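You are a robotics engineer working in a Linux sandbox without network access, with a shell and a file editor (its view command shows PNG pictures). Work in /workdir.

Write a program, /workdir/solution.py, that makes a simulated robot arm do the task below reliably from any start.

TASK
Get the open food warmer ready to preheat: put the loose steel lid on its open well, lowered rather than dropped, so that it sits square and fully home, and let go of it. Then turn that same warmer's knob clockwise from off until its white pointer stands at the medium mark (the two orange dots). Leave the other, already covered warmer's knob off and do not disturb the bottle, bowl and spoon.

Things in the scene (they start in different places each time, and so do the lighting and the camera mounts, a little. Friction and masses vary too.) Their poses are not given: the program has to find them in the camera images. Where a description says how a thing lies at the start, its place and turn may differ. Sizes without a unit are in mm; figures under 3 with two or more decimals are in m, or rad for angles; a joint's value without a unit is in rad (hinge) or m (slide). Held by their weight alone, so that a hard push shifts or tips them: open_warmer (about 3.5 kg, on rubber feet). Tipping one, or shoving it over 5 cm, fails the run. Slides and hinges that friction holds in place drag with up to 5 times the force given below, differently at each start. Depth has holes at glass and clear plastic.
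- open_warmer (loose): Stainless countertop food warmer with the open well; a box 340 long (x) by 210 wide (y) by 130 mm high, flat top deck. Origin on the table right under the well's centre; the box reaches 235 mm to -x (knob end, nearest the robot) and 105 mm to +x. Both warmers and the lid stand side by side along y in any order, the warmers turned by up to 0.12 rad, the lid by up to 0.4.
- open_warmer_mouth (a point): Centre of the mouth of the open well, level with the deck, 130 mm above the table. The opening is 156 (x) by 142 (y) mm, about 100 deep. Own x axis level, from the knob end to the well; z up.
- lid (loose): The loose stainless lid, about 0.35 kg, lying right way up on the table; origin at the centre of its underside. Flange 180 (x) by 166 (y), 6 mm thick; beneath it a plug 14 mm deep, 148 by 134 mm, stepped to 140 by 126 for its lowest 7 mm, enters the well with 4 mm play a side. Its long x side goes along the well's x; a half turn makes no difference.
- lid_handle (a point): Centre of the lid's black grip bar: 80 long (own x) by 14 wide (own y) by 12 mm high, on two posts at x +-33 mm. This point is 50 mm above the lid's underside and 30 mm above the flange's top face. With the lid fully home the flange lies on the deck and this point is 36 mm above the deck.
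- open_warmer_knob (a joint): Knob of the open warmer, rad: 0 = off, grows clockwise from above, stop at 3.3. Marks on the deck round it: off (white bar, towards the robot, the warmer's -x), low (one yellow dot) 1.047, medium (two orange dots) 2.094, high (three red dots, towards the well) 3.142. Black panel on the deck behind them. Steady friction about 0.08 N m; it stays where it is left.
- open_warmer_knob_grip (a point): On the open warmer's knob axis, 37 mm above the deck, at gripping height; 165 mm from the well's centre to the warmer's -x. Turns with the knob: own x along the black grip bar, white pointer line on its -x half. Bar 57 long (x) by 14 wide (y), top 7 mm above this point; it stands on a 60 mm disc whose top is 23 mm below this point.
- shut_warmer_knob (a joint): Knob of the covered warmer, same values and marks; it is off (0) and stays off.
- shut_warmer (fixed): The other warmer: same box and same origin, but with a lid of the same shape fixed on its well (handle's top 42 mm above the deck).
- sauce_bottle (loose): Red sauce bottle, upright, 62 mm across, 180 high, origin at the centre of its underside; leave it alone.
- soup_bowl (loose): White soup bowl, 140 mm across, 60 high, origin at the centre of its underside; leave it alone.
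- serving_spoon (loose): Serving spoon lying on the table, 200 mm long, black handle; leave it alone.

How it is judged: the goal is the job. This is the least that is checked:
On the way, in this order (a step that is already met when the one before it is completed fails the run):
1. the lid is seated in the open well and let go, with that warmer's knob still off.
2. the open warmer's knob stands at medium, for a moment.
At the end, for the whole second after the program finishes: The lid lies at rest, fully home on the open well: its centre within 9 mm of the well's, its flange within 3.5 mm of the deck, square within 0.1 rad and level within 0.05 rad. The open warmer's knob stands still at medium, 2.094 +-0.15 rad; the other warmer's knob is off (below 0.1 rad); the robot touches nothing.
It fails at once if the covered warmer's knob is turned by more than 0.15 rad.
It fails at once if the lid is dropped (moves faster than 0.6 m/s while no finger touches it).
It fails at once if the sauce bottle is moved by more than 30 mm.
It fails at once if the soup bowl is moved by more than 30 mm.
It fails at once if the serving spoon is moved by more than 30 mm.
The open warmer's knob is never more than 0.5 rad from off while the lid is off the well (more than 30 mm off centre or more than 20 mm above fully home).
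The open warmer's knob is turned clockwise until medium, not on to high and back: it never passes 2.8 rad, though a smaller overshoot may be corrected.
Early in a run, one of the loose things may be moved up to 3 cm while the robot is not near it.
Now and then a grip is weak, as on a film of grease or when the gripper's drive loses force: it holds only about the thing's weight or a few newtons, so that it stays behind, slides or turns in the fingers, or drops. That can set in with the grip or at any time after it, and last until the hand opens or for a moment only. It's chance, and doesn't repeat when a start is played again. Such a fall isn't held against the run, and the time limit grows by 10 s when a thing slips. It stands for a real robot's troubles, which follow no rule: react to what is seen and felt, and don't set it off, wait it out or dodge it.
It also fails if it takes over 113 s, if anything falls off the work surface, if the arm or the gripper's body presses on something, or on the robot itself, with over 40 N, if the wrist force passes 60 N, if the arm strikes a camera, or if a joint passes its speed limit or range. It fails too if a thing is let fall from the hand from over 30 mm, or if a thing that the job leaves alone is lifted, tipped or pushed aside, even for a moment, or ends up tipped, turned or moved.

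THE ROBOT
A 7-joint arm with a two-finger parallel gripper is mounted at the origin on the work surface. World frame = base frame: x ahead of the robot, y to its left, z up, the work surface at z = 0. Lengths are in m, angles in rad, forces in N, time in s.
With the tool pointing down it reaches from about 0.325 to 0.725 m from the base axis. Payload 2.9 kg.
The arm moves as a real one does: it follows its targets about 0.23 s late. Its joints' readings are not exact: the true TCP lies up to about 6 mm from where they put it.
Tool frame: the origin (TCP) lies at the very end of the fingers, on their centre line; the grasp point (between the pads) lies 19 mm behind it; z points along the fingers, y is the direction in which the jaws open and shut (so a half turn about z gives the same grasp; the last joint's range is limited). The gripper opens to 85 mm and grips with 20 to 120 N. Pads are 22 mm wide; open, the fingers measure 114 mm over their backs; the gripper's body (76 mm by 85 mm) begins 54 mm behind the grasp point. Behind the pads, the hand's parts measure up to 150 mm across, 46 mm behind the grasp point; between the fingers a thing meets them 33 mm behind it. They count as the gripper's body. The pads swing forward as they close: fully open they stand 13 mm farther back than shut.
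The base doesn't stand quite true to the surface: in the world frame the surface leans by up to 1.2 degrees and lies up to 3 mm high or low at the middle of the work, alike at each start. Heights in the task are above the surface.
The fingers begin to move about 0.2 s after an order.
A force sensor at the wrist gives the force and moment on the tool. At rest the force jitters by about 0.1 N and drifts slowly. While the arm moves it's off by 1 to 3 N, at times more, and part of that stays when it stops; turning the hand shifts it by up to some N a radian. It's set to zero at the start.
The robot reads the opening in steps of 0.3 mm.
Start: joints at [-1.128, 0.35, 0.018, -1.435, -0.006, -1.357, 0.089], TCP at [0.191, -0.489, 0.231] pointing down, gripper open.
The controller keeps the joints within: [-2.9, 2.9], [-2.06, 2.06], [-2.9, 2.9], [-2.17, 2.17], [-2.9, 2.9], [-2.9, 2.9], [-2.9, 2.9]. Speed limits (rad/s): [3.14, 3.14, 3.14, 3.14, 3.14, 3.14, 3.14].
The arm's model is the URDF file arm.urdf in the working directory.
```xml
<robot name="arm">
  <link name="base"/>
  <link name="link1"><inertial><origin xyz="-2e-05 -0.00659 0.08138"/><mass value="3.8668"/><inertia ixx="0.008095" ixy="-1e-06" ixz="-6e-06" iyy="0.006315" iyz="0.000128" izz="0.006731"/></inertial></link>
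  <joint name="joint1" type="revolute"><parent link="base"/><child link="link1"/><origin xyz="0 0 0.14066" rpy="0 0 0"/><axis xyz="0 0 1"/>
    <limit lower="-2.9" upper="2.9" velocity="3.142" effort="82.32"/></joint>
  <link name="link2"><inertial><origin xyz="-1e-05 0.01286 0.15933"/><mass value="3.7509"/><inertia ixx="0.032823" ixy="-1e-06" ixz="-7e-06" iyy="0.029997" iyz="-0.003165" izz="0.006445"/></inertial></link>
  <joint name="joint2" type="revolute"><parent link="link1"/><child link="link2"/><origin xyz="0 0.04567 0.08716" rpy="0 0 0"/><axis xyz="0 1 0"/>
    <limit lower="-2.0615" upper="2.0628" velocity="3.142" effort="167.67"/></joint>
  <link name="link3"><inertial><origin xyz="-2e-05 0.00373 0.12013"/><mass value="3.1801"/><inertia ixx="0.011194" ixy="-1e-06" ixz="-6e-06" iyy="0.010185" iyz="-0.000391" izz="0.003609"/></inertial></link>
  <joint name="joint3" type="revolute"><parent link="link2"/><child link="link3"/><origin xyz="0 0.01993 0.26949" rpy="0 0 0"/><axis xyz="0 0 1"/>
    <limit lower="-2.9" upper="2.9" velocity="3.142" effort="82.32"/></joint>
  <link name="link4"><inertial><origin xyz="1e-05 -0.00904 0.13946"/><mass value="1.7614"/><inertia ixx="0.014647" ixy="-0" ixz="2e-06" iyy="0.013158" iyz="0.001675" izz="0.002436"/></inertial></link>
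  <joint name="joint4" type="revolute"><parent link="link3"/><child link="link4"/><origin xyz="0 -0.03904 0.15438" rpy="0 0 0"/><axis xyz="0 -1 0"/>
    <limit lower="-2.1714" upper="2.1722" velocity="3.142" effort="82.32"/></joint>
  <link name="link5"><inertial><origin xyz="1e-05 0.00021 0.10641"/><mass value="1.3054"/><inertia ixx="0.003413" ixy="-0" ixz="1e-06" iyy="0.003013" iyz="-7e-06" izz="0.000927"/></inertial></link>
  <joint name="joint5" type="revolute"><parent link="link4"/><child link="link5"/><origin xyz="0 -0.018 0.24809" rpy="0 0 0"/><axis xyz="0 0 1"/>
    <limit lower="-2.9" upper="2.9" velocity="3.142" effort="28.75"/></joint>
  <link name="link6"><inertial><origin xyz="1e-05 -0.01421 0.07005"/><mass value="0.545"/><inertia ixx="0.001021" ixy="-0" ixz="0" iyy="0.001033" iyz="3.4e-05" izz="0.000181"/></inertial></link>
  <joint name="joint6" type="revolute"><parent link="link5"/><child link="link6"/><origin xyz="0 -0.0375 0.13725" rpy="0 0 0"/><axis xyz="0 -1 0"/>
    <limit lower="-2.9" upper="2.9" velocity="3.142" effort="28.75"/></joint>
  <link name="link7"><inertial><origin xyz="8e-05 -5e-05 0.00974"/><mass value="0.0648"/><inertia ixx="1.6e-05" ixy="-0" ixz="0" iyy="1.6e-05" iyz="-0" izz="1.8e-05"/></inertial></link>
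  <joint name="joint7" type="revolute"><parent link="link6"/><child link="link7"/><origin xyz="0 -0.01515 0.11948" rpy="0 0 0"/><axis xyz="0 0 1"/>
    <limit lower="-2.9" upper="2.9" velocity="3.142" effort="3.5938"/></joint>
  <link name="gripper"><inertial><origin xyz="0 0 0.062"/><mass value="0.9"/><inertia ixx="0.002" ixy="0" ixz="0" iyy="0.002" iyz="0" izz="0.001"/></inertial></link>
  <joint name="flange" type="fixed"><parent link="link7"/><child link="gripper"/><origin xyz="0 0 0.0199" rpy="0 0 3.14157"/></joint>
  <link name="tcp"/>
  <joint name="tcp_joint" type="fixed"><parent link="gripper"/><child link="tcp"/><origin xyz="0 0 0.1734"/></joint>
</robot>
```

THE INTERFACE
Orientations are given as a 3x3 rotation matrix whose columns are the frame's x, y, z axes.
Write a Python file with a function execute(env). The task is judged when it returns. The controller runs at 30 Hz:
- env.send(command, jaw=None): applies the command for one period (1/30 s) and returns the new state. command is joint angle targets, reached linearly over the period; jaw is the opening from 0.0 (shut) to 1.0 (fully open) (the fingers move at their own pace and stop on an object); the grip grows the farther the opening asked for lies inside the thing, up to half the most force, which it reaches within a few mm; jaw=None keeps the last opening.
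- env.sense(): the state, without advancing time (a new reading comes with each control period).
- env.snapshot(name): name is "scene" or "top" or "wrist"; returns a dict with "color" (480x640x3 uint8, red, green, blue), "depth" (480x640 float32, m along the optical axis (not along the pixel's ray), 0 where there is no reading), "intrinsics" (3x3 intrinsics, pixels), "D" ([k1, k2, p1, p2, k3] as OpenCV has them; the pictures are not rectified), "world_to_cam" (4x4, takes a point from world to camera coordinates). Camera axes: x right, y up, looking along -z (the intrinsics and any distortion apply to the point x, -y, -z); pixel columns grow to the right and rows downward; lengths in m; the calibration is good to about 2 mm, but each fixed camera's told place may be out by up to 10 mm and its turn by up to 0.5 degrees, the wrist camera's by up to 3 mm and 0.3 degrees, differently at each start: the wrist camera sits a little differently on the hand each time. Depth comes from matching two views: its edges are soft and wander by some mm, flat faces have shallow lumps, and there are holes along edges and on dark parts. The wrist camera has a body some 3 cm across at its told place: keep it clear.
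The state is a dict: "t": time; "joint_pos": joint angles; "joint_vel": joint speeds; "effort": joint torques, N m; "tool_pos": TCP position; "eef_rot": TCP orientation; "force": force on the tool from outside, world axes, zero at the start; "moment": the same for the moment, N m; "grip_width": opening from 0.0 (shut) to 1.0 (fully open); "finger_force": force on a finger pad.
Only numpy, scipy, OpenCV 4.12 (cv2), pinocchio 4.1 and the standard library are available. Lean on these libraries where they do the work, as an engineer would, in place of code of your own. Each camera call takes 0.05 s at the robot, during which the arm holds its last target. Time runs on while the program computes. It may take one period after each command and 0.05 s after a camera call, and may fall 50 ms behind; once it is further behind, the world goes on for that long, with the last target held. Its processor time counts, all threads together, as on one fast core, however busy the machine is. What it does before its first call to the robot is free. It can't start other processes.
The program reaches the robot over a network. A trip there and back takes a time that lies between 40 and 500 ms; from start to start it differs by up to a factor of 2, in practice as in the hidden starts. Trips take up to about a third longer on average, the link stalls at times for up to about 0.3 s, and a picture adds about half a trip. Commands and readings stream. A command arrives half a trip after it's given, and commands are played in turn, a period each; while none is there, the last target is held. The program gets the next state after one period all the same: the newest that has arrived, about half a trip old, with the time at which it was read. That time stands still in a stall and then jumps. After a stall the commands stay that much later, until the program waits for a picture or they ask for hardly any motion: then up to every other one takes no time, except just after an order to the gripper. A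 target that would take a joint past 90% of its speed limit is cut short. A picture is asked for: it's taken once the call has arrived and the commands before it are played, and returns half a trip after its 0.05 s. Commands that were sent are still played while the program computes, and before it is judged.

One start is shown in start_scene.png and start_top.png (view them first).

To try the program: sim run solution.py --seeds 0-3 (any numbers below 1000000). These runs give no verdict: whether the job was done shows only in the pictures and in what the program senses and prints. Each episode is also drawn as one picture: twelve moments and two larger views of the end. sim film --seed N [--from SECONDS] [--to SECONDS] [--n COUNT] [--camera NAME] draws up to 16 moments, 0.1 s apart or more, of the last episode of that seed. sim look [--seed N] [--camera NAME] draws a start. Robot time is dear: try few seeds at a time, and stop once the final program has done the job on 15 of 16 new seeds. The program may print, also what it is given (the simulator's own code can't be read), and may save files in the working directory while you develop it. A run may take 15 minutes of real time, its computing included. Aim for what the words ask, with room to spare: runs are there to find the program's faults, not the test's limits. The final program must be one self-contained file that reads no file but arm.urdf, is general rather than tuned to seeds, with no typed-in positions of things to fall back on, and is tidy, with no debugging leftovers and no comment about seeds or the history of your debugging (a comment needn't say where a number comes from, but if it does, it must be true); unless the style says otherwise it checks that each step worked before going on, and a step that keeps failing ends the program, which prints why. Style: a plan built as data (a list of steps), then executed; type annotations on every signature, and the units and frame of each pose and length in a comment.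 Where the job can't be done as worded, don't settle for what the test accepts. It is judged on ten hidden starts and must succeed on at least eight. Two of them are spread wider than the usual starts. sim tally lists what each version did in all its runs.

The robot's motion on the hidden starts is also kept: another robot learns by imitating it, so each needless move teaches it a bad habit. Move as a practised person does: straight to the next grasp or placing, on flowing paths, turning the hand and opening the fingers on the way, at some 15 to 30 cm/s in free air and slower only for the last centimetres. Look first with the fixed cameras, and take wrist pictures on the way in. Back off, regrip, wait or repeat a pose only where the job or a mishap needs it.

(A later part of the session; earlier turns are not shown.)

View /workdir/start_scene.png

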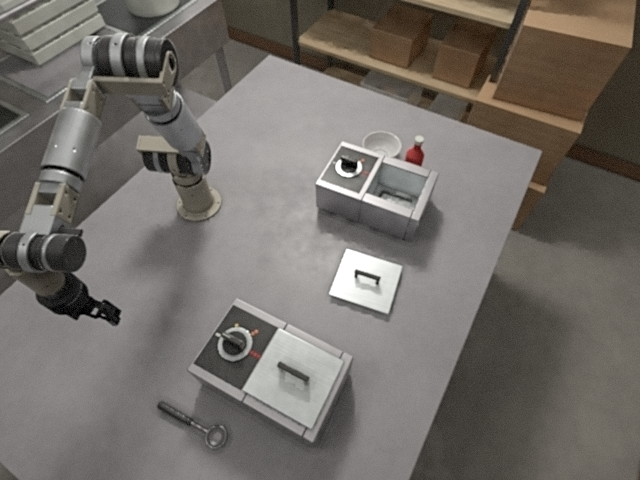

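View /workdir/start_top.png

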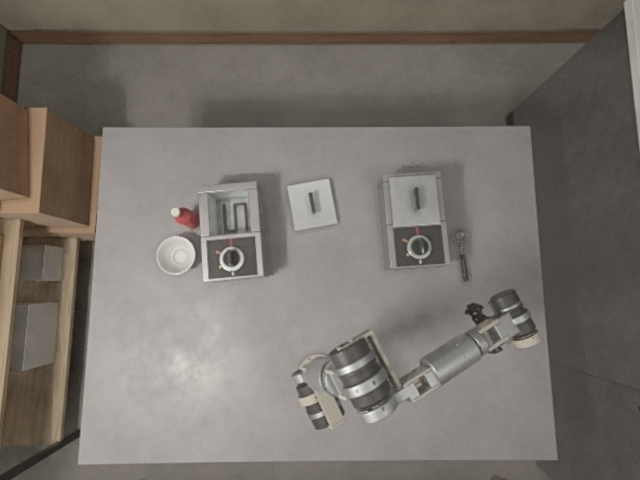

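```bash
cd /workdir; cat > solution.py <<'E'
"""Put the loose lid on the open food warmer, then turn that warmer's knob to medium.

Units: lengths in m, angles in rad, forces in N, times in s.
A pose is a 4x4 matrix, in the world (robot base) frame unless its comment names another.
A thing's own frame lies in its flat top face, with z up out of that face:
  warmer: on the deck at the well's centre, x from the knob to the well
  lid:    on top of the flange at its centre, x along the handle
  knob:   on top of the grip bar at its centre, x along the bar, the pointer on -x
The job is the list PLAN at the end of the file; execute() works through it.
"""
from collections import Counter
from dataclasses import dataclass
from typing import Any, Callable, Iterator, Optional, Sequence

import cv2
import numpy as np
import pinocchio as pin
from scipy.ndimage import convolve1d
from scipy.optimize import least_squares
from scipy.spatial.transform import Rotation

Array = np.ndarray
Pose = np.ndarray  # 4x4 rigid transform, translation in m

# The things: lengths in m, along their own axes.
DECK_HEIGHT = 0.130  # above the table
FLANGE_HEIGHT = 0.020  # flange's top above the lid's underside
FLANGE_THICKNESS = 0.006
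PLUG_DEPTH = 0.014
HANDLE_TOP = 0.036  # above the flange's top
KNOB_X = -0.165  # knob's axis in the warmer's frame
KNOB_TOP = 0.044  # above the deck
BAR_WIDTH = 0.014  # of both the lid's handle and the knob's bar
MEDIUM = 2.094  # rad, clockwise from off

# The robot.
PERIOD = 1 / 30  # s
JOINT_LIMITS = np.array([2.87, 2.03, 2.87, 2.14, 2.87, 2.87, 2.87])  # rad, with a margin
JOINT_SPEED = 2.2  # rad/s, the most that a path may ask for
STRETCH = 0.800  # m, the farthest from shoulder to wrist that is used in free air
WRIST_OVER_SHOULDER = 0.085  # m, when the TCP is at world z = 0 and points down
JAW_SPAN = 0.085  # m, fully open
JAW_READY = 0.048  # m, the opening with which a bar is approached and left
HAND_RANGE = 0.165  # m, depth from the wrist camera within which it sees the fingers
POINT_DOWN = np.diag([1.0, -1.0, -1.0, 1.0])  # tool pose in a frame whose z is up

# The motions.
TRAVEL_HEIGHT = 0.240  # m, TCP above the table; a held lid then clears everything
LID_GRIP = 0.012  # m, TCP's z in the lid's frame
KNOB_GRIP = -0.021  # m, TCP's z in the knob's frame
LID_VIEW = 0.130  # m, TCP above the flange for the picture of the lid
KNOB_VIEW = 0.040  # m, TCP above the knob's bar for the pictures of the knob
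WELL_VIEW = 0.100  # m, TCP beside the well along the warmer's y, to see past the held lid
FAST, NEAR, SLOW, CREEP = 0.27, 0.16, 0.06, 0.022  # m/s
TURN_SPEED = 1.2  # rad/s
BUMP = 14.0  # N, a change of wrist force that means an unplanned contact

MOST_FAILURES = 4  # of any one step


class StepFailed(Exception):
    """A step's check did not pass."""


class LidAstray(StepFailed):
    """The lid is neither in the hand nor home, so it has to be fetched again."""


# ---------------------------------------------------------------- geometry

def offset(x: float = 0.0, y: float = 0.0, z: float = 0.0, yaw: float = 0.0) -> Pose:
    """A shift (m) and a turn about z (rad), in the frame that it is multiplied onto."""
    cos, sin = np.cos(yaw), np.sin(yaw)
    return np.array([[cos, -sin, 0, x], [sin, cos, 0, y], [0, 0, 1, z], [0, 0, 0, 1.0]])


def relative(frame: Pose, pose: Pose) -> Pose:
    """A world pose, expressed in the given frame."""
    return np.linalg.inv(frame) @ pose


def transform(pose: Pose, points: Array) -> Array:
    """Points (..., 3), or (..., 2) at z = 0, from the pose's own frame to its parent; m."""
    return points @ pose[:3, :points.shape[-1]].T + pose[:3, 3]


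def wrap(angle: float) -> float:
    """The same angle within +-pi, rad."""
    return (angle + np.pi) % (2 * np.pi) - np.pi


def yaw_of(pose: Pose) -> float:
    """Heading of the pose's x axis in its parent frame, rad."""
    return float(np.arctan2(pose[1, 0], pose[0, 0]))


def tilt_of(pose: Pose) -> float:
    """Angle between the pose's z axis and its parent's, rad."""
    return float(np.arccos(np.clip(pose[2, 2], -1, 1)))


def onto(plane: Pose, pose: Pose, height: float) -> Pose:
    """The world pose laid parallel to a plane, at a height (m) above it."""
    local = relative(plane, pose)
    return plane @ offset(local[0, 3], local[1, 3], height, yaw_of(local))


def fit_plane(points: Array, gates: Sequence[float]) -> Pose:
    """A frame in the plane of world points, z upward; outliers go at each gate (m) in turn."""
    kept = points
    for gate in gates:
        if len(kept) < 30:
            raise StepFailed("too few depth readings on a flat face")
        centre = kept.mean(axis=0)
        normal = np.linalg.eigh(np.cov(kept.T))[1][:, 0]
        kept = points[np.abs((points - centre) @ normal) < gate]
    upward = np.copysign(1.0, normal[2]) * normal
    plane = offset(*centre)
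    plane[:3, :3] = Rotation.align_vectors(upward, [0, 0, 1])[0].as_matrix()
    return plane


def square_grid(radius: float, cell: float) -> Array:
    """Points (n, n, 2) a cell (m) apart, out to +-radius (m) round a frame's origin."""
    count = int(np.ceil(radius / cell))
    ticks = np.arange(-count, count + 1) * cell
    return np.stack(np.meshgrid(ticks, ticks, indexing="ij"), axis=-1)


# -------------------------------------------------------------- perception

Box = tuple[float, float, float]  # least x, greatest x and half width in a thing's frame, m


@dataclass(frozen=True)
class Face:
    """The outline of a thing's flat top: a rectangle, perhaps with a rectangular hole."""
    outer: Box
    hole: Optional[Box] = None
    cell: float = 0.005  # m, the resolution at which it is searched for

    @property
    def radius(self) -> float:
        """Distance from the thing's origin to the farthest corner, m."""
        return float(np.hypot(max(-self.outer[0], self.outer[1]), self.outer[2]))

    def outside(self, points: Array) -> Array:
        """How far (m) points (..., 2) in the thing's frame lie off the face; negative on it."""
        def beyond(box: Box) -> Array:
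            x, y = points[..., 0], points[..., 1]
            return np.maximum(np.maximum(box[0] - x, x - box[1]), np.abs(y) - box[2])
        if self.hole is None:
            return beyond(self.outer)
        return np.maximum(beyond(self.outer), -beyond(self.hole))

    def interior(self) -> Array:
        """Points (n, 2) spread over the face, in the thing's frame, m."""
        grid = square_grid(self.radius, self.cell)
        return grid[self.outside(grid) < -self.cell]

    def border(self) -> tuple[Array, Array]:
        """Points (n, 2) on the edges (m) and unit normals off the face, in the thing's frame."""
        points, normals = [], []
        for box, sign in ((self.outer, 1), (self.hole, -1)):
            if box is None:
                continue
            low, high, half = box
            corners = np.array([[low, -half], [high, -half], [high, half], [low, half]])
            for start, end in zip(corners, np.roll(corners, -1, axis=0)):
                length = np.linalg.norm(end - start)
                along = (end - start) / length
                steps = np.linspace(0.004, length - 0.004, int(1.5 * length / self.cell))
                points.append(start + steps[:, None] * along)
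                normals.append(np.tile([sign * along[1], -sign * along[0]], (len(steps), 1)))
        return np.vstack(points), np.vstack(normals)


OPEN_DECK = Face((-0.235, 0.105, 0.105), hole=(-0.078, 0.078, 0.071))
SHUT_DECK = Face(OPEN_DECK.outer)
FLANGE = Face((-0.090, 0.090, 0.083))
KNOB_BAR = Face((-0.0285, 0.0285, BAR_WIDTH / 2), cell=0.0015)


class View:
    """One rectified colour and depth picture."""

    def __init__(self, env: Any, camera: str) -> None:
        shot = env.snapshot(camera)
        self.intrinsics = np.asarray(shot["intrinsics"], float)
        maps = cv2.initUndistortRectifyMap(
            self.intrinsics, np.asarray(shot["D"], float), None, self.intrinsics,
            shot["depth"].shape[::-1], cv2.CV_32FC1)
        self.depth = cv2.remap(shot["depth"], *maps, cv2.INTER_NEAREST)  # m, NaN in holes
        self.depth[self.depth <= 0] = np.nan
        grey = cv2.cvtColor(shot["color"], cv2.COLOR_RGB2GRAY)
        self.grey = cv2.remap(grey, *maps, cv2.INTER_LINEAR)
        # The camera's world pose, with x right, y down and z ahead.
        self.pose = np.linalg.inv(shot["world_to_cam"]) @ POINT_DOWN
        # How far (m) a reading may lie from a face and still count as part of it.
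        self.noise = 0.003 if camera == "wrist" else 0.010

    def cloud(self) -> Array:
        """Thinned-out world points (n, 3) of all that lies beyond the fingers, m."""
        rows, columns = np.mgrid[:self.depth.shape[0]:5, :self.depth.shape[1]:5]
        depth = self.depth[rows, columns]
        scaled = np.stack([columns * depth, rows * depth, depth], axis=-1)[depth > HAND_RANGE]
        return transform(self.pose, scaled @ np.linalg.inv(self.intrinsics).T)

    def sample(self, image: Array, frame: Pose, points: Array) -> tuple[Array, Array]:
        """The image at points of a frame (m), NaN if out of view, and the points' depth (m)."""
        pixels = transform(relative(self.pose, frame), points) @ self.intrinsics.T
        depth = np.maximum(pixels[..., 2], 1e-3)
        column, row = (np.rint(pixels[..., axis] / depth).astype(int) for axis in (0, 1))
        seen = (column >= 0) & (column < image.shape[1]) & (row >= 0) & (row < image.shape[0])
        return np.where(seen, image[row * seen, column * seen], np.nan), depth

    def rise(self, frame: Pose, points: Array) -> Array:
        """Height (m) in the frame of what is seen through points (..., 2) of its plane."""
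        measured, expected = self.sample(self.depth, frame, points)
        return (1 - measured / expected) * relative(frame, self.pose)[2, 3]

    def table(self) -> Pose:
        """A frame in the work surface, under the middle of the arm's reach."""
        points = self.cloud()
        low = (np.abs(points[:, 2]) < 0.025) & (np.hypot(points[:, 0], points[:, 1]) < 0.9)
        points = points[low]
        if len(points):
            points = points[points[:, 2] < np.percentile(points[:, 2], 25) + 3 * self.noise]
        return onto(fit_plane(points, self.noise * np.array([2, 1, 1, 1])), offset(x=0.5), 0.0)


def search_face(view: View, face: Face, guess: Pose, radius: float, turn: float) -> Pose:
    """The best match of the outline in the guess's plane, within +-radius (m), +-turn (rad)."""
    margin = 3 * face.cell
    stencil = square_grid(face.radius + margin, face.cell)
    rise = view.rise(guess, square_grid(face.radius + margin + radius, face.cell))
    # Seeing the plane speaks for the face and seeing through it against; the rest is hidden.
    evidence = (np.abs(rise) < view.noise).astype(np.float32) - (rise < -view.noise)
    best_score, best = -np.inf, guess
    for yaw in np.linspace(-turn, turn, 2 * int(np.ceil(turn / 0.05)) + 1):
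        outside = face.outside(stencil @ offset(yaw=yaw)[:2, :2])
        template = (2.0 * (outside < 0) - (outside < margin)).astype(np.float32)
        scores = cv2.matchTemplate(evidence, template, cv2.TM_CCORR)
        _, score, _, (column, row) = cv2.minMaxLoc(scores)
        if score > best_score:
            x, y = (np.array([row, column]) - len(scores) // 2) * face.cell
            best_score, best = score, guess @ offset(x, y, yaw=yaw)
    return best


def shows_face(view: View, face: Face, pose: Pose, share: float) -> bool:
    """Whether at least this share of the face is seen at the pose, and little is missing."""
    rise = view.rise(pose, face.interior())
    seen, missing = np.mean(np.abs(rise) < 1.5 * view.noise), np.mean(rise < -1.5 * view.noise)
    return bool(seen > share and missing < 0.15 * seen)


def fit_edges(view: View, face: Face, pose: Pose) -> Pose:
    """The pose, moved within its plane until the outline lies on the depth edges."""
    points, normals = face.border()
    lever = points[:, 0] * normals[:, 1] - points[:, 1] * normals[:, 0]
    # Unknowns: x, y (m), yaw (rad), and how much (m) soft edges swell the face all round.
    design = np.column_stack([normals, lever, np.ones(len(points))])
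    across = np.linspace(-1, 1, 41) * min(0.012, 0.9 * face.outer[2])  # m, along the normals
    probes = points[:, None] + across[:, None] * normals[:, None]
    for _ in range(3):
        rise = view.rise(pose, probes)
        first_off = np.where(rise < -view.noise, across, 1.0).min(axis=1)
        on = (np.abs(rise) < view.noise) & (across < first_off[:, None])
        last_on = np.where(on, across, -1.0).max(axis=1)
        clear = (first_off - last_on < 0.004) & ~(rise > 2 * view.noise).any(axis=1)
        if np.abs(normals[clear]).sum(axis=0).min() < 3:
            raise StepFailed("too little of the outline is in view")
        rows = np.vstack([design[clear], [0, 0, 0, 1]])
        edges = np.append((first_off + last_on)[clear] / 2, 0.0)
        fit = least_squares(lambda unknowns: rows @ unknowns - edges, np.zeros(4),
                            jac=lambda _: rows, loss="soft_l1", f_scale=0.001, x_scale="jac")
        pose = pose @ offset(fit.x[0], fit.x[1], yaw=fit.x[2])
    if np.median(np.abs(fit.fun)) > 0.002 or abs(fit.x[3]) > 0.004:
        raise StepFailed("the edges seen do not match the outline")
    return pose


def level_with(view: View, face: Face, pose: Pose, gate: float) -> Pose:
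    """The pose, moved along its z by up to the gate (m) to where the face is seen."""
    rise = view.rise(pose, face.interior())
    rise = rise[np.abs(rise) < gate]
    if len(rise) < 10:
        raise StepFailed("a face is not seen where it was expected")
    return pose @ offset(z=float(np.median(rise)))


def find_on_table(view: View, table: Pose, face: Face, height: float, turn: float) -> Pose:
    """Rough pose of a face at a height (m) over the table, turned within +-turn (rad)."""
    pose = search_face(view, face, table @ offset(z=height), 0.55, turn)
    if not shows_face(view, face, pose, 0.5):
        raise StepFailed(f"no face of the expected outline {height:.3f} m above the table")
    return pose


def along_handle(view: View, flange: Pose) -> Pose:
    """The pose of the nearly square flange, turned so that x runs along the handle, forward."""
    line = np.column_stack([np.linspace(-0.03, 0.03, 25), np.zeros(25)])  # m, lid's frame
    strip = line[:, None] + np.outer(np.linspace(-0.008, 0.008, 7), [0, 1])
    poses = [flange @ offset(yaw=quarters * np.pi / 2) for quarters in range(2)]
    shares = [(np.abs(view.rise(pose @ offset(z=HANDLE_TOP), strip)) < 0.02).any(axis=1).mean()
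              for pose in poses]
    if max(shares) < 0.5:
        raise StepFailed("the lid's handle is not seen")
    lid = poses[int(np.argmax(shares))]
    return lid if lid[0, 0] > 0 else lid @ offset(yaw=np.pi)


def flat_patches(points: Array) -> Iterator[Pose]:
    """Frames in the planes among world points (m) that are not too steep, largest first."""
    random = np.random.default_rng(0)
    for _ in range(6):
        if len(points) < 100:
            return
        a, b, c = points[random.integers(len(points), size=(3, 300))]
        normals = np.cross(b - a, c - a)
        normals /= np.linalg.norm(normals, axis=1, keepdims=True) + 1e-12
        near = np.abs(points @ normals.T - np.sum(a * normals, axis=1)) < 0.0015
        best = np.argmax(near.sum(axis=0) * (np.abs(normals[:, 2]) > 0.35))
        plane = fit_plane(points[near[:, best]], [0.002, 0.002])
        yield plane
        points = points[np.abs((points - plane[:3, 3]) @ plane[:3, 2]) > 0.003]


def track_lid(view: View, guess: Pose, gate: float) -> Pose:
    """Exact pose of a lid whose flange lies within the gate (m) of the guess's plane."""
    points = 0.8 * FLANGE.interior()
    measured, expected = view.sample(view.depth, guess, points)
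    camera = view.pose[:3, 3]
    seen = camera + (transform(guess, points) - camera) * (measured / expected)[:, None]
    beside_handle = np.abs(points[:, 1]) > 0.02
    usable = beside_handle & (np.abs(view.rise(guess, points)) < gate)
    plane = fit_plane(seen[usable], [0.012, 0.006, 0.003, 0.002, 0.002])
    return fit_edges(view, FLANGE, search_face(view, FLANGE, onto(plane, guess, 0.0), 0.035, 0.1))


def find_lid(view: View, guess: Pose, radius: float, shut_warmer: Pose) -> Pose:
    """Exact pose of the loose lid, level or tilted, lying within a radius (m) of the guess."""
    points = view.cloud()
    height = transform(np.linalg.inv(view.table()), points)[:, 2]
    near = np.linalg.norm(points[:, :2] - guess[:2, 3], axis=1) < radius
    for plane in flat_patches(points[near & (height > 0.008)]):
        try:
            rough = along_handle(view, search_face(view, FLANGE, plane, radius, np.pi / 4))
            lid = track_lid(view, rough, 0.005)
        except StepFailed:
            continue
        fixed = np.linalg.norm(relative(shut_warmer, lid)[:3, 3] / [0.05, 0.05, 0.025]) < 1
        if not fixed and shows_face(view, FLANGE, lid, 0.3):
            return lid
    raise StepFailed("the wrist camera does not see the lid")


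def track_warmer(view: View, guess: Pose) -> Pose:
    """Exact pose of the open warmer, which stands within a few cm of the guess."""
    rough = level_with(view, OPEN_DECK, onto(view.table(), guess, DECK_HEIGHT), 0.005)
    rough = search_face(view, OPEN_DECK, rough, 0.055, 0.15)
    return fit_edges(view, OPEN_DECK, level_with(view, OPEN_DECK, rough, 0.003))


def read_knob(view: View, warmer: Pose) -> float:
    """The knob's setting, rad clockwise from off."""
    top = level_with(view, KNOB_BAR, warmer @ offset(KNOB_X, 0, KNOB_TOP), 0.008)
    bar = fit_edges(view, KNOB_BAR, search_face(view, KNOB_BAR, top, 0.012, np.pi / 2))
    line = np.column_stack([np.linspace(0.008, 0.025, 12), np.zeros(12)])  # m, bar's frame
    strip = line[:, None] + np.outer(np.linspace(-0.0035, 0.0035, 11), [0, 1])
    contrast = [np.median(np.ptp(view.sample(view.grey, bar, side * strip)[0], axis=1))
                for side in (-1, 1)]
    setting = -yaw_of(relative(warmer, bar)) + np.pi * int(np.argmax(contrast))
    return wrap(setting - np.pi / 2) + np.pi / 2


def is_home(lid: Pose, warmer: Pose, gap: float) -> bool:
    """Whether the lid sits square in the well, its flange within a gap (m) of the deck."""
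    error = relative(warmer @ offset(z=FLANGE_THICKNESS), lid)
    return bool(np.abs(error[:2, 3]).max() < 0.007 and abs(error[2, 3]) < gap
                and abs(np.sin(yaw_of(error))) < 0.08 and tilt_of(error) < 0.03)


# ------------------------------------------------------------------ motion

@dataclass(frozen=True)
class Waypoint:
    """A corner or the end of a path."""
    pose: Pose  # of the TCP, world frame
    speed: float  # m/s, on the way here
    blend: float = 0.0  # m before and after this corner over which it may be rounded


def coordinates(tool: Pose) -> Array:
    """A TCP world pose as x, y, z (m), yaw, pitch, roll (rad), the yaw as the wrist takes it."""
    angles = Rotation.from_matrix((tool @ POINT_DOWN)[:3, :3]).as_euler("ZYX")
    middle = np.arctan2(tool[1, 3], tool[0, 3]) - 0.7
    angles[0] = middle + wrap(angles[0] - middle)
    return np.concatenate([tool[:3, 3], angles])


def tool_pose(values: Array) -> Pose:
    """The inverse of coordinates()."""
    pose = offset(*values[:3])
    pose[:3, :3] = pin.rpy.rpyToMatrix(values[5], values[4], values[3])
    return pose @ POINT_DOWN


def smooth_path(start: Pose, waypoints: Sequence[Waypoint]) -> Array:
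    """TCP coordinates for each period, from rest to rest, with the corners rounded."""
    corners = [coordinates(start)] + [coordinates(point.pose) for point in waypoints]
    knots, speeds = [corners[0]], []
    for point, corner, following, onward in zip(waypoints, corners[1:], corners[2:], waypoints[1:]):
        entry, leave = (
            corner + (end - corner) * min(1, point.blend / (np.linalg.norm((end - corner)[:3]) + 1e-9))
            for end in (knots[-1], following))
        for s in np.linspace(0, 1, 12):
            knots.append((1 - s) ** 2 * entry + 2 * s * (1 - s) * corner + s ** 2 * leave)
            speeds.append((1 - s) * point.speed + s * onward.speed)
    knots.append(corners[-1])
    speeds.append(waypoints[-1].speed)
    legs = np.diff(knots, axis=0)
    durations = np.maximum(np.linalg.norm(legs[:, :3], axis=1) / speeds,
                           np.linalg.norm(legs[:, 3:], axis=1) / TURN_SPEED)
    times = np.append(0, np.cumsum(durations + 1e-9))
    ease = 6  # periods on either side over which a change of speed is spread
    ticks = np.arange(1 - ease, np.ceil(times[-1] / PERIOD) + ease + 1) * PERIOD
    path = np.column_stack([np.interp(ticks, times, column) for column in np.transpose(knots)])
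    window = np.hanning(2 * ease + 3)
    return convolve1d(path, window / window.sum(), axis=0, mode="nearest")


def at_height(tool: Pose, z: float) -> Pose:
    """The TCP world pose moved to world height z (m), drawn in if that is out of reach."""
    reach = np.sqrt(STRETCH ** 2 - (z + WRIST_OVER_SHOULDER) ** 2)
    moved = tool.copy()
    moved[:2, 3] *= min(1.0, reach / np.linalg.norm(tool[:2, 3]))
    moved[2, 3] = z
    return moved


class Arm:
    """Kinematics, streaming of paths, and the gripper."""

    def __init__(self, env: Any) -> None:
        self.model = pin.buildModelFromUrdf("arm.urdf")
        self.data = self.model.createData()
        self.tcp = self.model.getFrameId("tcp")
        self.env = env
        self.state = env.sense()
        self.joints = np.array(self.state["joint_pos"])  # rad, the last targets sent
        self.swivel = float(self.joints[2])  # rad, where paths take joint 3, to swing the elbow

    @property
    def target(self) -> Pose:
        """The TCP's commanded world pose."""
        return self.forward(self.joints)

    @property
    def measured(self) -> Pose:
        """The TCP's last reported world pose."""
        return self.forward(np.asarray(self.state["joint_pos"]))

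    @property
    def force(self) -> Array:
        """Force on the tool, world axes, N."""
        return np.array(self.state["force"])

    @property
    def opening(self) -> float:
        """Distance between the pads, m."""
        return float(self.state["grip_width"]) * JAW_SPAN

    def forward(self, joints: Array) -> Pose:
        """The TCP's world pose at the joint angles (rad)."""
        pin.framesForwardKinematics(self.model, self.data, joints)
        return self.data.oMf[self.tcp].homogeneous.copy()

    def inverse(self, tool: Pose, near: Array, swivel: float) -> Array:
        """Joint angles (rad) for a TCP world pose, near the given ones, joint 3 at the swivel."""
        joints = near.copy()
        joints[2] = swivel
        for _ in range(60):
            now = self.forward(joints)
            error = np.append(tool[:3, 3] - now[:3, 3], pin.log3(tool[:3, :3] @ now[:3, :3].T))
            if np.linalg.norm(error) < 2e-5:
                return joints
            jacobian = pin.computeFrameJacobian(
                self.model, self.data, joints, self.tcp, pin.LOCAL_WORLD_ALIGNED)
            jacobian[:, 2] = 0
            step = jacobian.T @ np.linalg.solve(jacobian @ jacobian.T + 1e-5 * np.eye(6), error)
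            joints += step * min(1.0, 0.3 / np.abs(step).max())
        raise StepFailed("a pose is out of the arm's reach")

    def make_room_for(self, tool: Pose) -> None:
        """Choose the least swing of the elbow that lets the wrist turn to a TCP world pose."""
        joints = self.joints
        for values in np.linspace(coordinates(self.target), coordinates(tool), 8):
            joints = self.inverse(tool_pose(values), joints, joints[2])
        while joints[6] > JOINT_LIMITS[6] - 0.15 and joints[2] > -1.6:
            joints = self.inverse(tool, joints, joints[2] - 0.05)
        self.swivel = float(joints[2])

    def send(self, joints: Array, opening: Optional[float] = None) -> None:
        """One period of joint targets (rad) and, if given, a new opening (m)."""
        self.joints = joints
        self.state = self.env.send(joints, None if opening is None else opening / JAW_SPAN)

    def joint_path(self, waypoints: Sequence[Waypoint]) -> Array:
        """Joint targets (rad) for each period of a path, within the ranges and speed limit."""
        path = smooth_path(self.target, waypoints)
        progress = (1 - np.cos(np.linspace(0, np.pi, len(path)))) / 2
        rows = [self.joints]
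        for values, swivel in zip(path, self.joints[2] + progress * (self.swivel - self.joints[2])):
            rows.append(self.inverse(tool_pose(values), rows[-1], swivel))
        if (np.abs(rows) > JOINT_LIMITS).any():
            raise StepFailed("a path leaves a joint's range")
        durations = np.maximum(PERIOD, np.abs(np.diff(rows, axis=0)).max(axis=1) / JOINT_SPEED)
        times = np.append(0, np.cumsum(durations))
        ticks = np.arange(PERIOD, times[-1] + PERIOD, PERIOD)
        return np.column_stack([np.interp(ticks, times, column) for column in np.transpose(rows)])

    def move(self, waypoints: Sequence[Waypoint], stop: Callable[[], bool],
             opening: Optional[float] = None) -> bool:
        """Follow a path, setting the opening (m) on the way; False if stop() cut it short."""
        for joints in self.joint_path(waypoints):
            step = joints - self.joints
            self.send(joints, opening)
            opening = None
            if stop():
                for share in (0.75, 0.5, 0.25):
                    self.send(self.joints + share * step)
                return False
        return True

    def move_freely(self, waypoints: Sequence[Waypoint], opening: Optional[float] = None) -> None:
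        """Follow a path on which nothing should be touched, setting the opening (m) on the way."""
        before = self.force
        if not self.move(waypoints, lambda: self.bumped(before), opening):
            self.give_way()
            raise StepFailed("the hand bumped into something")

    def bumped(self, before: Array) -> bool:
        """Whether the wrist force has grown markedly from an earlier reading (N, world axes)."""
        return bool(min(np.linalg.norm(self.force - before), np.linalg.norm(self.force)) > BUMP)

    def give_way(self) -> None:
        """Stop pressing, by taking the targets back to where the arm is."""
        for joints in np.linspace(self.joints, self.state["joint_pos"], 5)[1:]:
            self.send(joints)

    def wait_for(self, done: Callable[[], bool], timeout: float) -> bool:
        """Hold the targets until done(); False if the timeout (s) comes first."""
        for _ in range(round(timeout / PERIOD)):
            if done():
                return True
            self.send(self.joints)
        return done()

    def holds_bar(self) -> bool:
        """Whether the pads stand as they do when they lie flat on a bar."""
        return abs(self.opening - BAR_WIDTH) < 0.004

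    def grip(self) -> bool:
        """Close the fingers; True if they have a bar between them."""
        self.send(self.joints, 0.0)
        self.wait_for(lambda: self.opening < BAR_WIDTH + 0.002, 2.0)
        self.wait_for(lambda: self.state["finger_force"] > 15, 0.3)
        return self.holds_bar()

    def release(self) -> None:
        """Open the fingers until they are clear of the bar."""
        self.send(self.joints, JAW_READY)
        if not self.wait_for(lambda: self.opening > BAR_WIDTH + 0.004
                             and self.state["finger_force"] < 1, 2.0):
            raise StepFailed("the fingers do not come free")


# ------------------------------------------------------------------- steps

class Job:
    """What is known about the scene, and the steps that act on it."""

    camera_mount: Pose  # wrist camera in the tool frame
    warmer: Pose  # the open warmer, world frame
    shut_warmer: Pose  # world frame
    lid: Pose  # where the lid was last seen or felt, world frame
    lid_in_hand: Pose  # lid in the tool frame

    def __init__(self, env: Any) -> None:
        self.env = env
        self.arm = Arm(env)
        self.lid_fell = False  # if so, self.lid only tells where it left the hand
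        self.setting = 0.0  # rad, the knob as last seen or felt

    def travel_z(self) -> float:
        """World z (m) at which the TCP crosses the scene."""
        return self.warmer[2, 3] - DECK_HEIGHT + TRAVEL_HEIGHT

    def over_knob(self, setting: float, height: float) -> Pose:
        """TCP world pose in line with the bar at a setting (rad), a height (m) above its top."""
        return self.warmer @ offset(KNOB_X, 0, KNOB_TOP + height, -setting) @ POINT_DOWN

    def over_well(self, height: float, aside: float = 0.0) -> Pose:
        """TCP world pose with the held lid a height (m) above home, aside (m) along warmer y."""
        lid = self.warmer @ offset(0, aside, FLANGE_THICKNESS + height)
        return lid @ np.linalg.inv(self.lid_in_hand)

    def check_lid_held(self, tool: Pose) -> None:
        """Raise if the lid has left the fingers; it was last felt with the TCP at this world pose."""
        if self.arm.opening < BAR_WIDTH / 2:
            left_at = tool @ self.lid_in_hand
            self.lid_fell = bool(np.linalg.norm(left_at[:3, 3] - self.lid[:3, 3]) > 0.07)
            if self.lid_fell:
                self.lid = left_at
            raise LidAstray("the lid slipped out of the fingers")

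    def survey(self) -> None:
        """Find both warmers and the lid with a fixed camera."""
        self.camera_mount = relative(self.arm.measured, View(self.env, "wrist").pose)
        try:
            self.survey_from("top")
        except StepFailed:
            self.survey_from("scene")
        self.arm.make_room_for(self.over_knob(MEDIUM, KNOB_GRIP))

    def survey_from(self, camera: str) -> None:
        """Take the rough poses from one picture."""
        view = View(self.env, camera)
        table = view.table()
        level = offset(z=-table[2, 3])  # the table's height is known better than the camera's
        self.warmer = level @ find_on_table(view, table, OPEN_DECK, DECK_HEIGHT, 0.6)
        self.shut_warmer = level @ find_on_table(
            view, table, SHUT_DECK, DECK_HEIGHT + FLANGE_THICKNESS / 2, 0.6)
        self.lid = level @ along_handle(
            view, find_on_table(view, table, FLANGE, FLANGE_HEIGHT, np.pi / 4))

    def approach_lid(self) -> None:
        """Go over the lid, setting the fingers on the way, and measure it from there."""
        start = self.arm.target
        above = offset(*self.lid[:3, 3], yaw_of(self.lid)) @ POINT_DOWN
        look = at_height(above, min(self.lid[2, 3] + LID_VIEW, self.travel_z() + 0.04))
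        path = [Waypoint(look, FAST)]
        if np.linalg.norm((look - start)[:2, 3]) > 0.06:
            z = max(self.travel_z() - 0.015, look[2, 3])
            path.insert(0, Waypoint(at_height(look, z), FAST, 0.12))
            if start[2, 3] < self.travel_z() - 0.03:
                path.insert(0, Waypoint(at_height(start, z), FAST, 0.04))
        self.arm.move_freely(path, JAW_READY)
        radius = 0.28 if self.lid_fell else 0.11
        self.lid_fell = True  # if it is not found, the next search is a wide one
        self.lid = find_lid(View(self.env, "wrist"), self.lid, radius, self.shut_warmer)
        self.lid_fell = False

    def grasp_lid(self) -> None:
        """Come down round the middle of the handle and close."""
        grip = offset(z=LID_GRIP) @ POINT_DOWN  # TCP in the lid's frame
        self.lid_in_hand = np.linalg.inv(grip)
        self.arm.move_freely([Waypoint(self.lid @ offset(z=0.075) @ grip, NEAR, 0.035),
                              Waypoint(self.lid @ offset(z=0.020) @ grip, NEAR),
                              Waypoint(self.lid @ grip, SLOW)])
        if not self.arm.grip():
            self.arm.release()
            raise StepFailed("the fingers missed the handle")

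    def carry_lid(self) -> None:
        """Lift the lid clear of the decks and swing it over to just short of the well."""
        arm, start, z = self.arm, self.arm.target, self.travel_z()
        side = np.copysign(WELL_VIEW, relative(self.warmer, start)[1, 3])
        clear = max(self.over_well(PLUG_DEPTH + 0.015)[2, 3], start[2, 3] + 0.02)
        path = [Waypoint(at_height(start, start[2, 3] + 0.01), SLOW),
                Waypoint(at_height(start, clear), FAST),
                Waypoint(at_height(start, max(z, clear)), FAST, 0.07),
                Waypoint(at_height(self.over_well(0.0, side), z), FAST)]
        before = arm.force
        arrived = arm.move(path, lambda: arm.opening < BAR_WIDTH / 2 or arm.bumped(before))
        self.check_lid_held(arm.measured)
        if not arrived:
            arm.give_way()
            raise StepFailed("the lid bumped into something")

    def sight_well(self) -> None:
        """Measure the well and the held lid in one picture, so that the camera's errors cancel."""
        view = View(self.env, "wrist")
        self.sight_held_lid(view)
        self.warmer = track_warmer(view, self.warmer)

    def sight_held_lid(self, view: View) -> None:
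        """Measure how the lid sits in the fingers."""
        self.arm.state = self.env.sense()
        tool = view.pose @ np.linalg.inv(self.camera_mount)
        self.check_lid_held(tool)
        self.lid_in_hand = relative(tool, track_lid(view, tool @ self.lid_in_hand, 0.028))

    def seat_lid(self) -> None:
        """Lower the lid into the well until the deck takes its weight."""
        arm, hanging = self.arm, self.arm.force

        def landed() -> bool:
            return bool(arm.force[2] - hanging[2] > 6.0 or arm.opening < BAR_WIDTH / 2)

        path = [Waypoint(self.over_well(PLUG_DEPTH + 0.055), FAST, 0.07),
                Waypoint(self.over_well(PLUG_DEPTH + 0.020), NEAR / 2),
                Waypoint(self.over_well(PLUG_DEPTH + 0.002), SLOW),
                Waypoint(self.over_well(-0.004), CREEP)]
        if arm.move(path, landed):
            arm.wait_for(landed, 0.9)
        self.check_lid_held(arm.measured)
        if not is_home(arm.measured @ self.lid_in_hand, self.warmer, 0.0025):
            arm.give_way()
            self.sight_held_lid(View(self.env, "wrist"))
            if not is_home(arm.measured @ self.lid_in_hand, self.warmer, 0.003):
                raise StepFailed("the lid does not go fully home")

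    def release_lid(self) -> None:
        """Let go of the seated lid."""
        self.lid = self.arm.measured @ self.lid_in_hand
        self.arm.release()

    def approach_knob(self) -> None:
        """Hop over to the knob; from there check that the lid is home, and read the knob."""
        look = self.over_knob(self.setting, KNOB_VIEW)
        self.arm.move_freely([Waypoint(at_height(self.arm.target, look[2, 3]), NEAR, 0.045),
                              Waypoint(look, FAST)])
        view = View(self.env, "wrist")
        self.warmer = track_warmer(view, self.warmer)
        if not is_home(track_lid(view, self.lid, 0.02), self.warmer, 0.003):
            raise LidAstray("the lid is not fully home")
        self.setting = read_knob(view, self.warmer)

    def grasp_knob(self) -> None:
        """Come down round the knob's bar and close."""
        self.arm.move_freely([Waypoint(self.over_knob(self.setting, 0.015), NEAR, 0.015),
                              Waypoint(self.over_knob(self.setting, -0.003), NEAR),
                              Waypoint(self.over_knob(self.setting, KNOB_GRIP), SLOW)])
        if not self.arm.grip():
            raise StepFailed("the fingers missed the knob's bar")

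    def turn_knob(self) -> None:
        """Turn to medium, yielding sideways so that the warmer is not pushed."""
        arm = self.arm
        shift = np.zeros(2)  # m, world x and y
        for values in smooth_path(arm.target, [Waypoint(self.over_knob(MEDIUM, KNOB_GRIP), SLOW)]):
            push = arm.force[:2] - np.clip(arm.force[:2], -4.0, 4.0)  # N, beyond sensor error
            shift = np.clip(shift + 0.0005 * push * PERIOD, -0.008, 0.008)
            arm.send(arm.inverse(offset(*shift) @ tool_pose(values), arm.joints, arm.swivel))
            if not arm.holds_bar():
                raise StepFailed("the knob's bar slipped in the fingers")

    def leave_knob(self) -> None:
        """Let go, rise clear, and check that the pointer stands at medium."""
        self.arm.release()
        self.arm.move_freely([Waypoint(self.arm.target @ offset(z=KNOB_GRIP - KNOB_VIEW), NEAR)])
        self.setting = read_knob(View(self.env, "wrist"), self.warmer)

    def confirm_medium(self) -> None:
        """Check the reading of the knob."""
        if abs(self.setting - MEDIUM) > 0.08:
            raise StepFailed(f"the knob stands at {self.setting:.2f} rad")


@dataclass(frozen=True)
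class Step:
    """One entry of the plan; the action raises StepFailed if its check does not pass."""
    name: str
    action: Callable[[Job], None]
    fallback: str  # the step to go on from after a failure


FETCH_LID = "approach lid"  # the step to go on from whenever the lid is astray
PLAN = [
    Step("survey", Job.survey, fallback="survey"),
    Step("approach lid", Job.approach_lid, fallback="approach lid"),
    Step("grasp lid", Job.grasp_lid, fallback="approach lid"),
    Step("carry lid", Job.carry_lid, fallback="carry lid"),
    Step("sight well", Job.sight_well, fallback="carry lid"),
    Step("seat lid", Job.seat_lid, fallback="carry lid"),
    Step("release lid", Job.release_lid, fallback="release lid"),
    Step("approach knob", Job.approach_knob, fallback="approach knob"),
    Step("grasp knob", Job.grasp_knob, fallback="leave knob"),
    Step("turn knob", Job.turn_knob, fallback="leave knob"),
    Step("leave knob", Job.leave_knob, fallback="leave knob"),
    Step("confirm medium", Job.confirm_medium, fallback="grasp knob"),
]


def execute(env: Any) -> None:
    """Work through PLAN, falling back on a failure and giving up on a step that keeps failing."""
    cv2.setNumThreads(1)
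    job = Job(env)
    names = [step.name for step in PLAN]
    failures: Counter[str] = Counter()
    index = 0
    while index < len(PLAN):
        step = PLAN[index]
        try:
            step.action(job)
            index += 1
        except StepFailed as failure:
            failures[step.name] += 1
            if failures[step.name] >= MOST_FAILURES:
                print(f"Giving up: '{step.name}' keeps failing: {failure}.")
                return
            resume = FETCH_LID if isinstance(failure, LidAstray) else step.fallback
            print(f"'{step.name}' failed: {failure}; going on from '{resume}'.")
            index = names.index(resume)
    print(f"Done: the lid is home and the knob stands at {job.setting:.2f} rad.")
E
cat > t1.py <<'E'
from solution import *
import pickle,glob,os,time
cv2.setNumThreads(1)
np.set_printoptions(precision=4,suppress=True,linewidth=200)
class Env:
    def __init__(s,d):s.d=d
    def snapshot(s,n):return s.d[n]
    def sense(s):return s.d['s']
def f(p):return np.r_[p[:3,3],yaw_of(p),tilt_of(p)]
for fn in sorted(glob.glob('data/c_*'),key=os.path.getmtime):
    j=Job(Env(pickle.load(open(fn,'rb'))));t=time.process_time();j.survey();print(f(j.warmer),f(j.shut_warmer),f(j.lid),j.arm.swivel,time.process_time()-t)
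    try:j.survey_from('scene');print(f(j.warmer),f(j.shut_warmer),f(j.lid))
    except StepFailed as e:print(e)
for fn in sorted(glob.glob('data/e_*'),key=os.path.getmtime):
    d=pickle.load(open(fn,'rb'));j.env=Env(d);j.survey_from('top');print(fn,f(j.warmer),f(j.lid))
    V=lambda k:View(Env({'wrist':d[k]}),'wrist')
    def T(k,g):
        t=time.process_time()
        try:print(k,g(V(k)),round(time.process_time()-t,3))
        except StepFailed as e:print(k,e)
    for k in ('well_moving','well','knob','h20','h14','h08'):T(k,lambda v:f(track_warmer(v,j.warmer)))
    T('knob',lambda v:read_knob(v,track_warmer(v,j.warmer)))
    for k in ('lid_moving','lid'):T(k,lambda v:f(find_lid(v,j.lid,.11,j.shut_warmer)))
    def g(v):
        tool=v.pose@np.linalg.inv(j.camera_mount)@POINT_DOWN;return f(relative(tool,track_lid(v,tool@offset(z=-.012),.028)))
    for k in ('h20','h14','h08'):T(k,g)
E
OMP_NUM_THREADS=1 python3 t1.py
```

```text
[0.6007 0.0129 0.1297 0.1001 0.0176] [ 0.6007 -0.2721  0.1279  0.0001  0.0176] [0.6151 0.3047 0.0245 0.0492 0.0176] 0.022299518327189516 0.14694312199999993
[ 0.6152 -0.0068  0.1298  0.1     0.014 ] [ 0.6152 -0.2968  0.1287 -0.05    0.014 ] [0.62   0.2847 0.0238 0.0491 0.014 ]
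[ 0.5898  0.3884  0.1345 -0.1     0.0113] [0.6198 0.1184 0.1345 0.15   0.0113] [ 0.53   -0.1803  0.018   0.7854  0.0113] -0.7276984693514722 0.12043633199999992
[ 0.5754  0.3877  0.1365 -0.0999  0.0174] [0.6054 0.1177 0.1347 0.15   0.0174] [ 0.5151 -0.1753  0.0169  1.0308  0.0174]
[ 0.5106 -0.3815  0.1258 -0.0999  0.0118] [ 0.6606 -0.1015  0.1312  0.05    0.0118] [0.6101 0.1547 0.0212 0.9327 0.0118] 0.022303881724992314 0.12375010500000005
[ 0.5012 -0.387   0.1243 -0.0999  0.0172] [ 0.6462 -0.1071  0.1301  0.0501  0.0172] [0.6002 0.1596 0.0215 1.0308 0.0172]
[ 0.6005 -0.0105  0.1296  0.05    0.0056] [ 0.6255 -0.2955  0.1313 -0.05    0.0056] [0.6001 0.2699 0.0207 0.0491 0.0056] 0.02229840561585333 0.1256957460000001
[ 0.6001 -0.0058  0.1299  0.05    0.0066] [ 0.6201 -0.2908  0.131  -0.1     0.0066] [ 0.595   0.2749  0.0217 -0.0491  0.0066]
[ 0.5907  0.2538  0.132  -0.0999  0.0115] [ 0.6157 -0.0162  0.1322  0.1001  0.0115] [ 0.5601 -0.3601  0.0161 -0.049   0.0115] -0.3276993528728791 0.12274364400000004
[ 0.586   0.2486  0.1319 -0.0999  0.0125] [ 0.6111 -0.0214  0.132   0.1001  0.0125] [ 0.5652 -0.3603  0.0159 -0.049   0.0125]
[ 0.6054 -0.3662  0.1261 -0.05    0.0103] [ 0.6154  0.1988  0.1346 -0.35    0.0103] [ 0.645  -0.1201  0.0184 -0.3927  0.0103] 0.02229983356999583 0.11275566700000006
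[ 0.6108 -0.3708  0.127  -0.05    0.0089] [ 0.6108  0.1892  0.1335 -0.35    0.0089] [ 0.6451 -0.1251  0.0183 -0.3927  0.0089]
data/e_113498209.pkl [0.6007 0.0129 0.1297 0.1001 0.0176] [0.6151 0.3047 0.0245 0.0492 0.0176]
well_moving [ 0.6074 -0.0024  0.1355  0.1087  0.0069] 0.022
well [ 0.6075 -0.0023  0.1355  0.1065  0.0071] 0.022
knob [ 0.6091 -0.002   0.1353  0.1115  0.0078] 0.023
h20 [ 0.6093 -0.0002  0.1361  0.1058  0.009 ] 0.023
h14 [ 0.6089 -0.0007  0.1358  0.1062  0.0084] 0.023
h08 [ 0.608  -0.0016  0.1356  0.106   0.0078] 0.022
knob 0.005432697767626005 0.052
lid_moving [0.6104 0.271  0.028  0.0348 0.0103] 0.044
lid [0.6104 0.271  0.028  0.0324 0.0101] 0.045
h20 too few depth readings on a flat face
h14 too few depth readings on a flat face
h08 too few depth readings on a flat face
data/e_87185115.pkl [ 0.5898  0.3884  0.1345 -0.1     0.0113] [ 0.53   -0.1803  0.018   0.7854  0.0113]
well_moving [ 0.5881  0.4135  0.1391 -0.1029  0.008 ] 0.026
well [ 0.5882  0.4134  0.1391 -0.1035  0.0079] 0.026
knob [ 0.5902  0.4131  0.1396 -0.0975  0.0092] 0.025
h20 too little of the outline is in view
h14 [ 0.5888  0.41    0.1382 -0.0918  0.0072] 0.029
h08 [ 0.5881  0.4104  0.1383 -0.0953  0.0074] 0.027
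knob 0.0025139087788117465 0.053
lid_moving [ 0.5165 -0.1894  0.0221  0.9448  0.0039] 0.049
lid [ 0.5166 -0.1891  0.0221  0.9469  0.003 ] 0.05
h20 [ 0.0223 -0.0002 -0.0163 -0.002   0.0402] 0.015
h14 [ 0.0221 -0.0003 -0.0163 -0.0024  0.0398] 0.016
h08 [ 0.022  -0.0003 -0.0163 -0.0013  0.0416] 0.016
data/e_90565300.pkl [ 0.6054 -0.3662  0.1261 -0.05    0.0103] [ 0.645  -0.1201  0.0184 -0.3927  0.0103]
well_moving [ 0.6082 -0.368   0.1312 -0.0574  0.0022] 0.025
well [ 0.6082 -0.3679  0.1313 -0.0584  0.0023] 0.026
knob [ 0.6095 -0.369   0.1309 -0.0568  0.0027] 0.027
h20 [ 0.6092 -0.3646  0.1321 -0.0523  0.0038] 0.026
h14 [ 0.6081 -0.3653  0.1319 -0.0535  0.0033] 0.025
h08 [ 0.6078 -0.366   0.1314 -0.0538  0.0027] 0.027
knob -0.00976953064506314 0.056
lid_moving [ 0.6684 -0.1404  0.0225 -0.3736  0.0043] 0.042
lid [ 0.6685 -0.1403  0.0225 -0.3739  0.0038] 0.044
h20 [ 0.0329 -0.0001 -0.014   0.0052  0.0081] 0.014
h14 [ 0.033  -0.     -0.014   0.0057  0.0084] 0.014
h08 [ 0.0331  0.0001 -0.0141  0.0032  0.0075] 0.015
```

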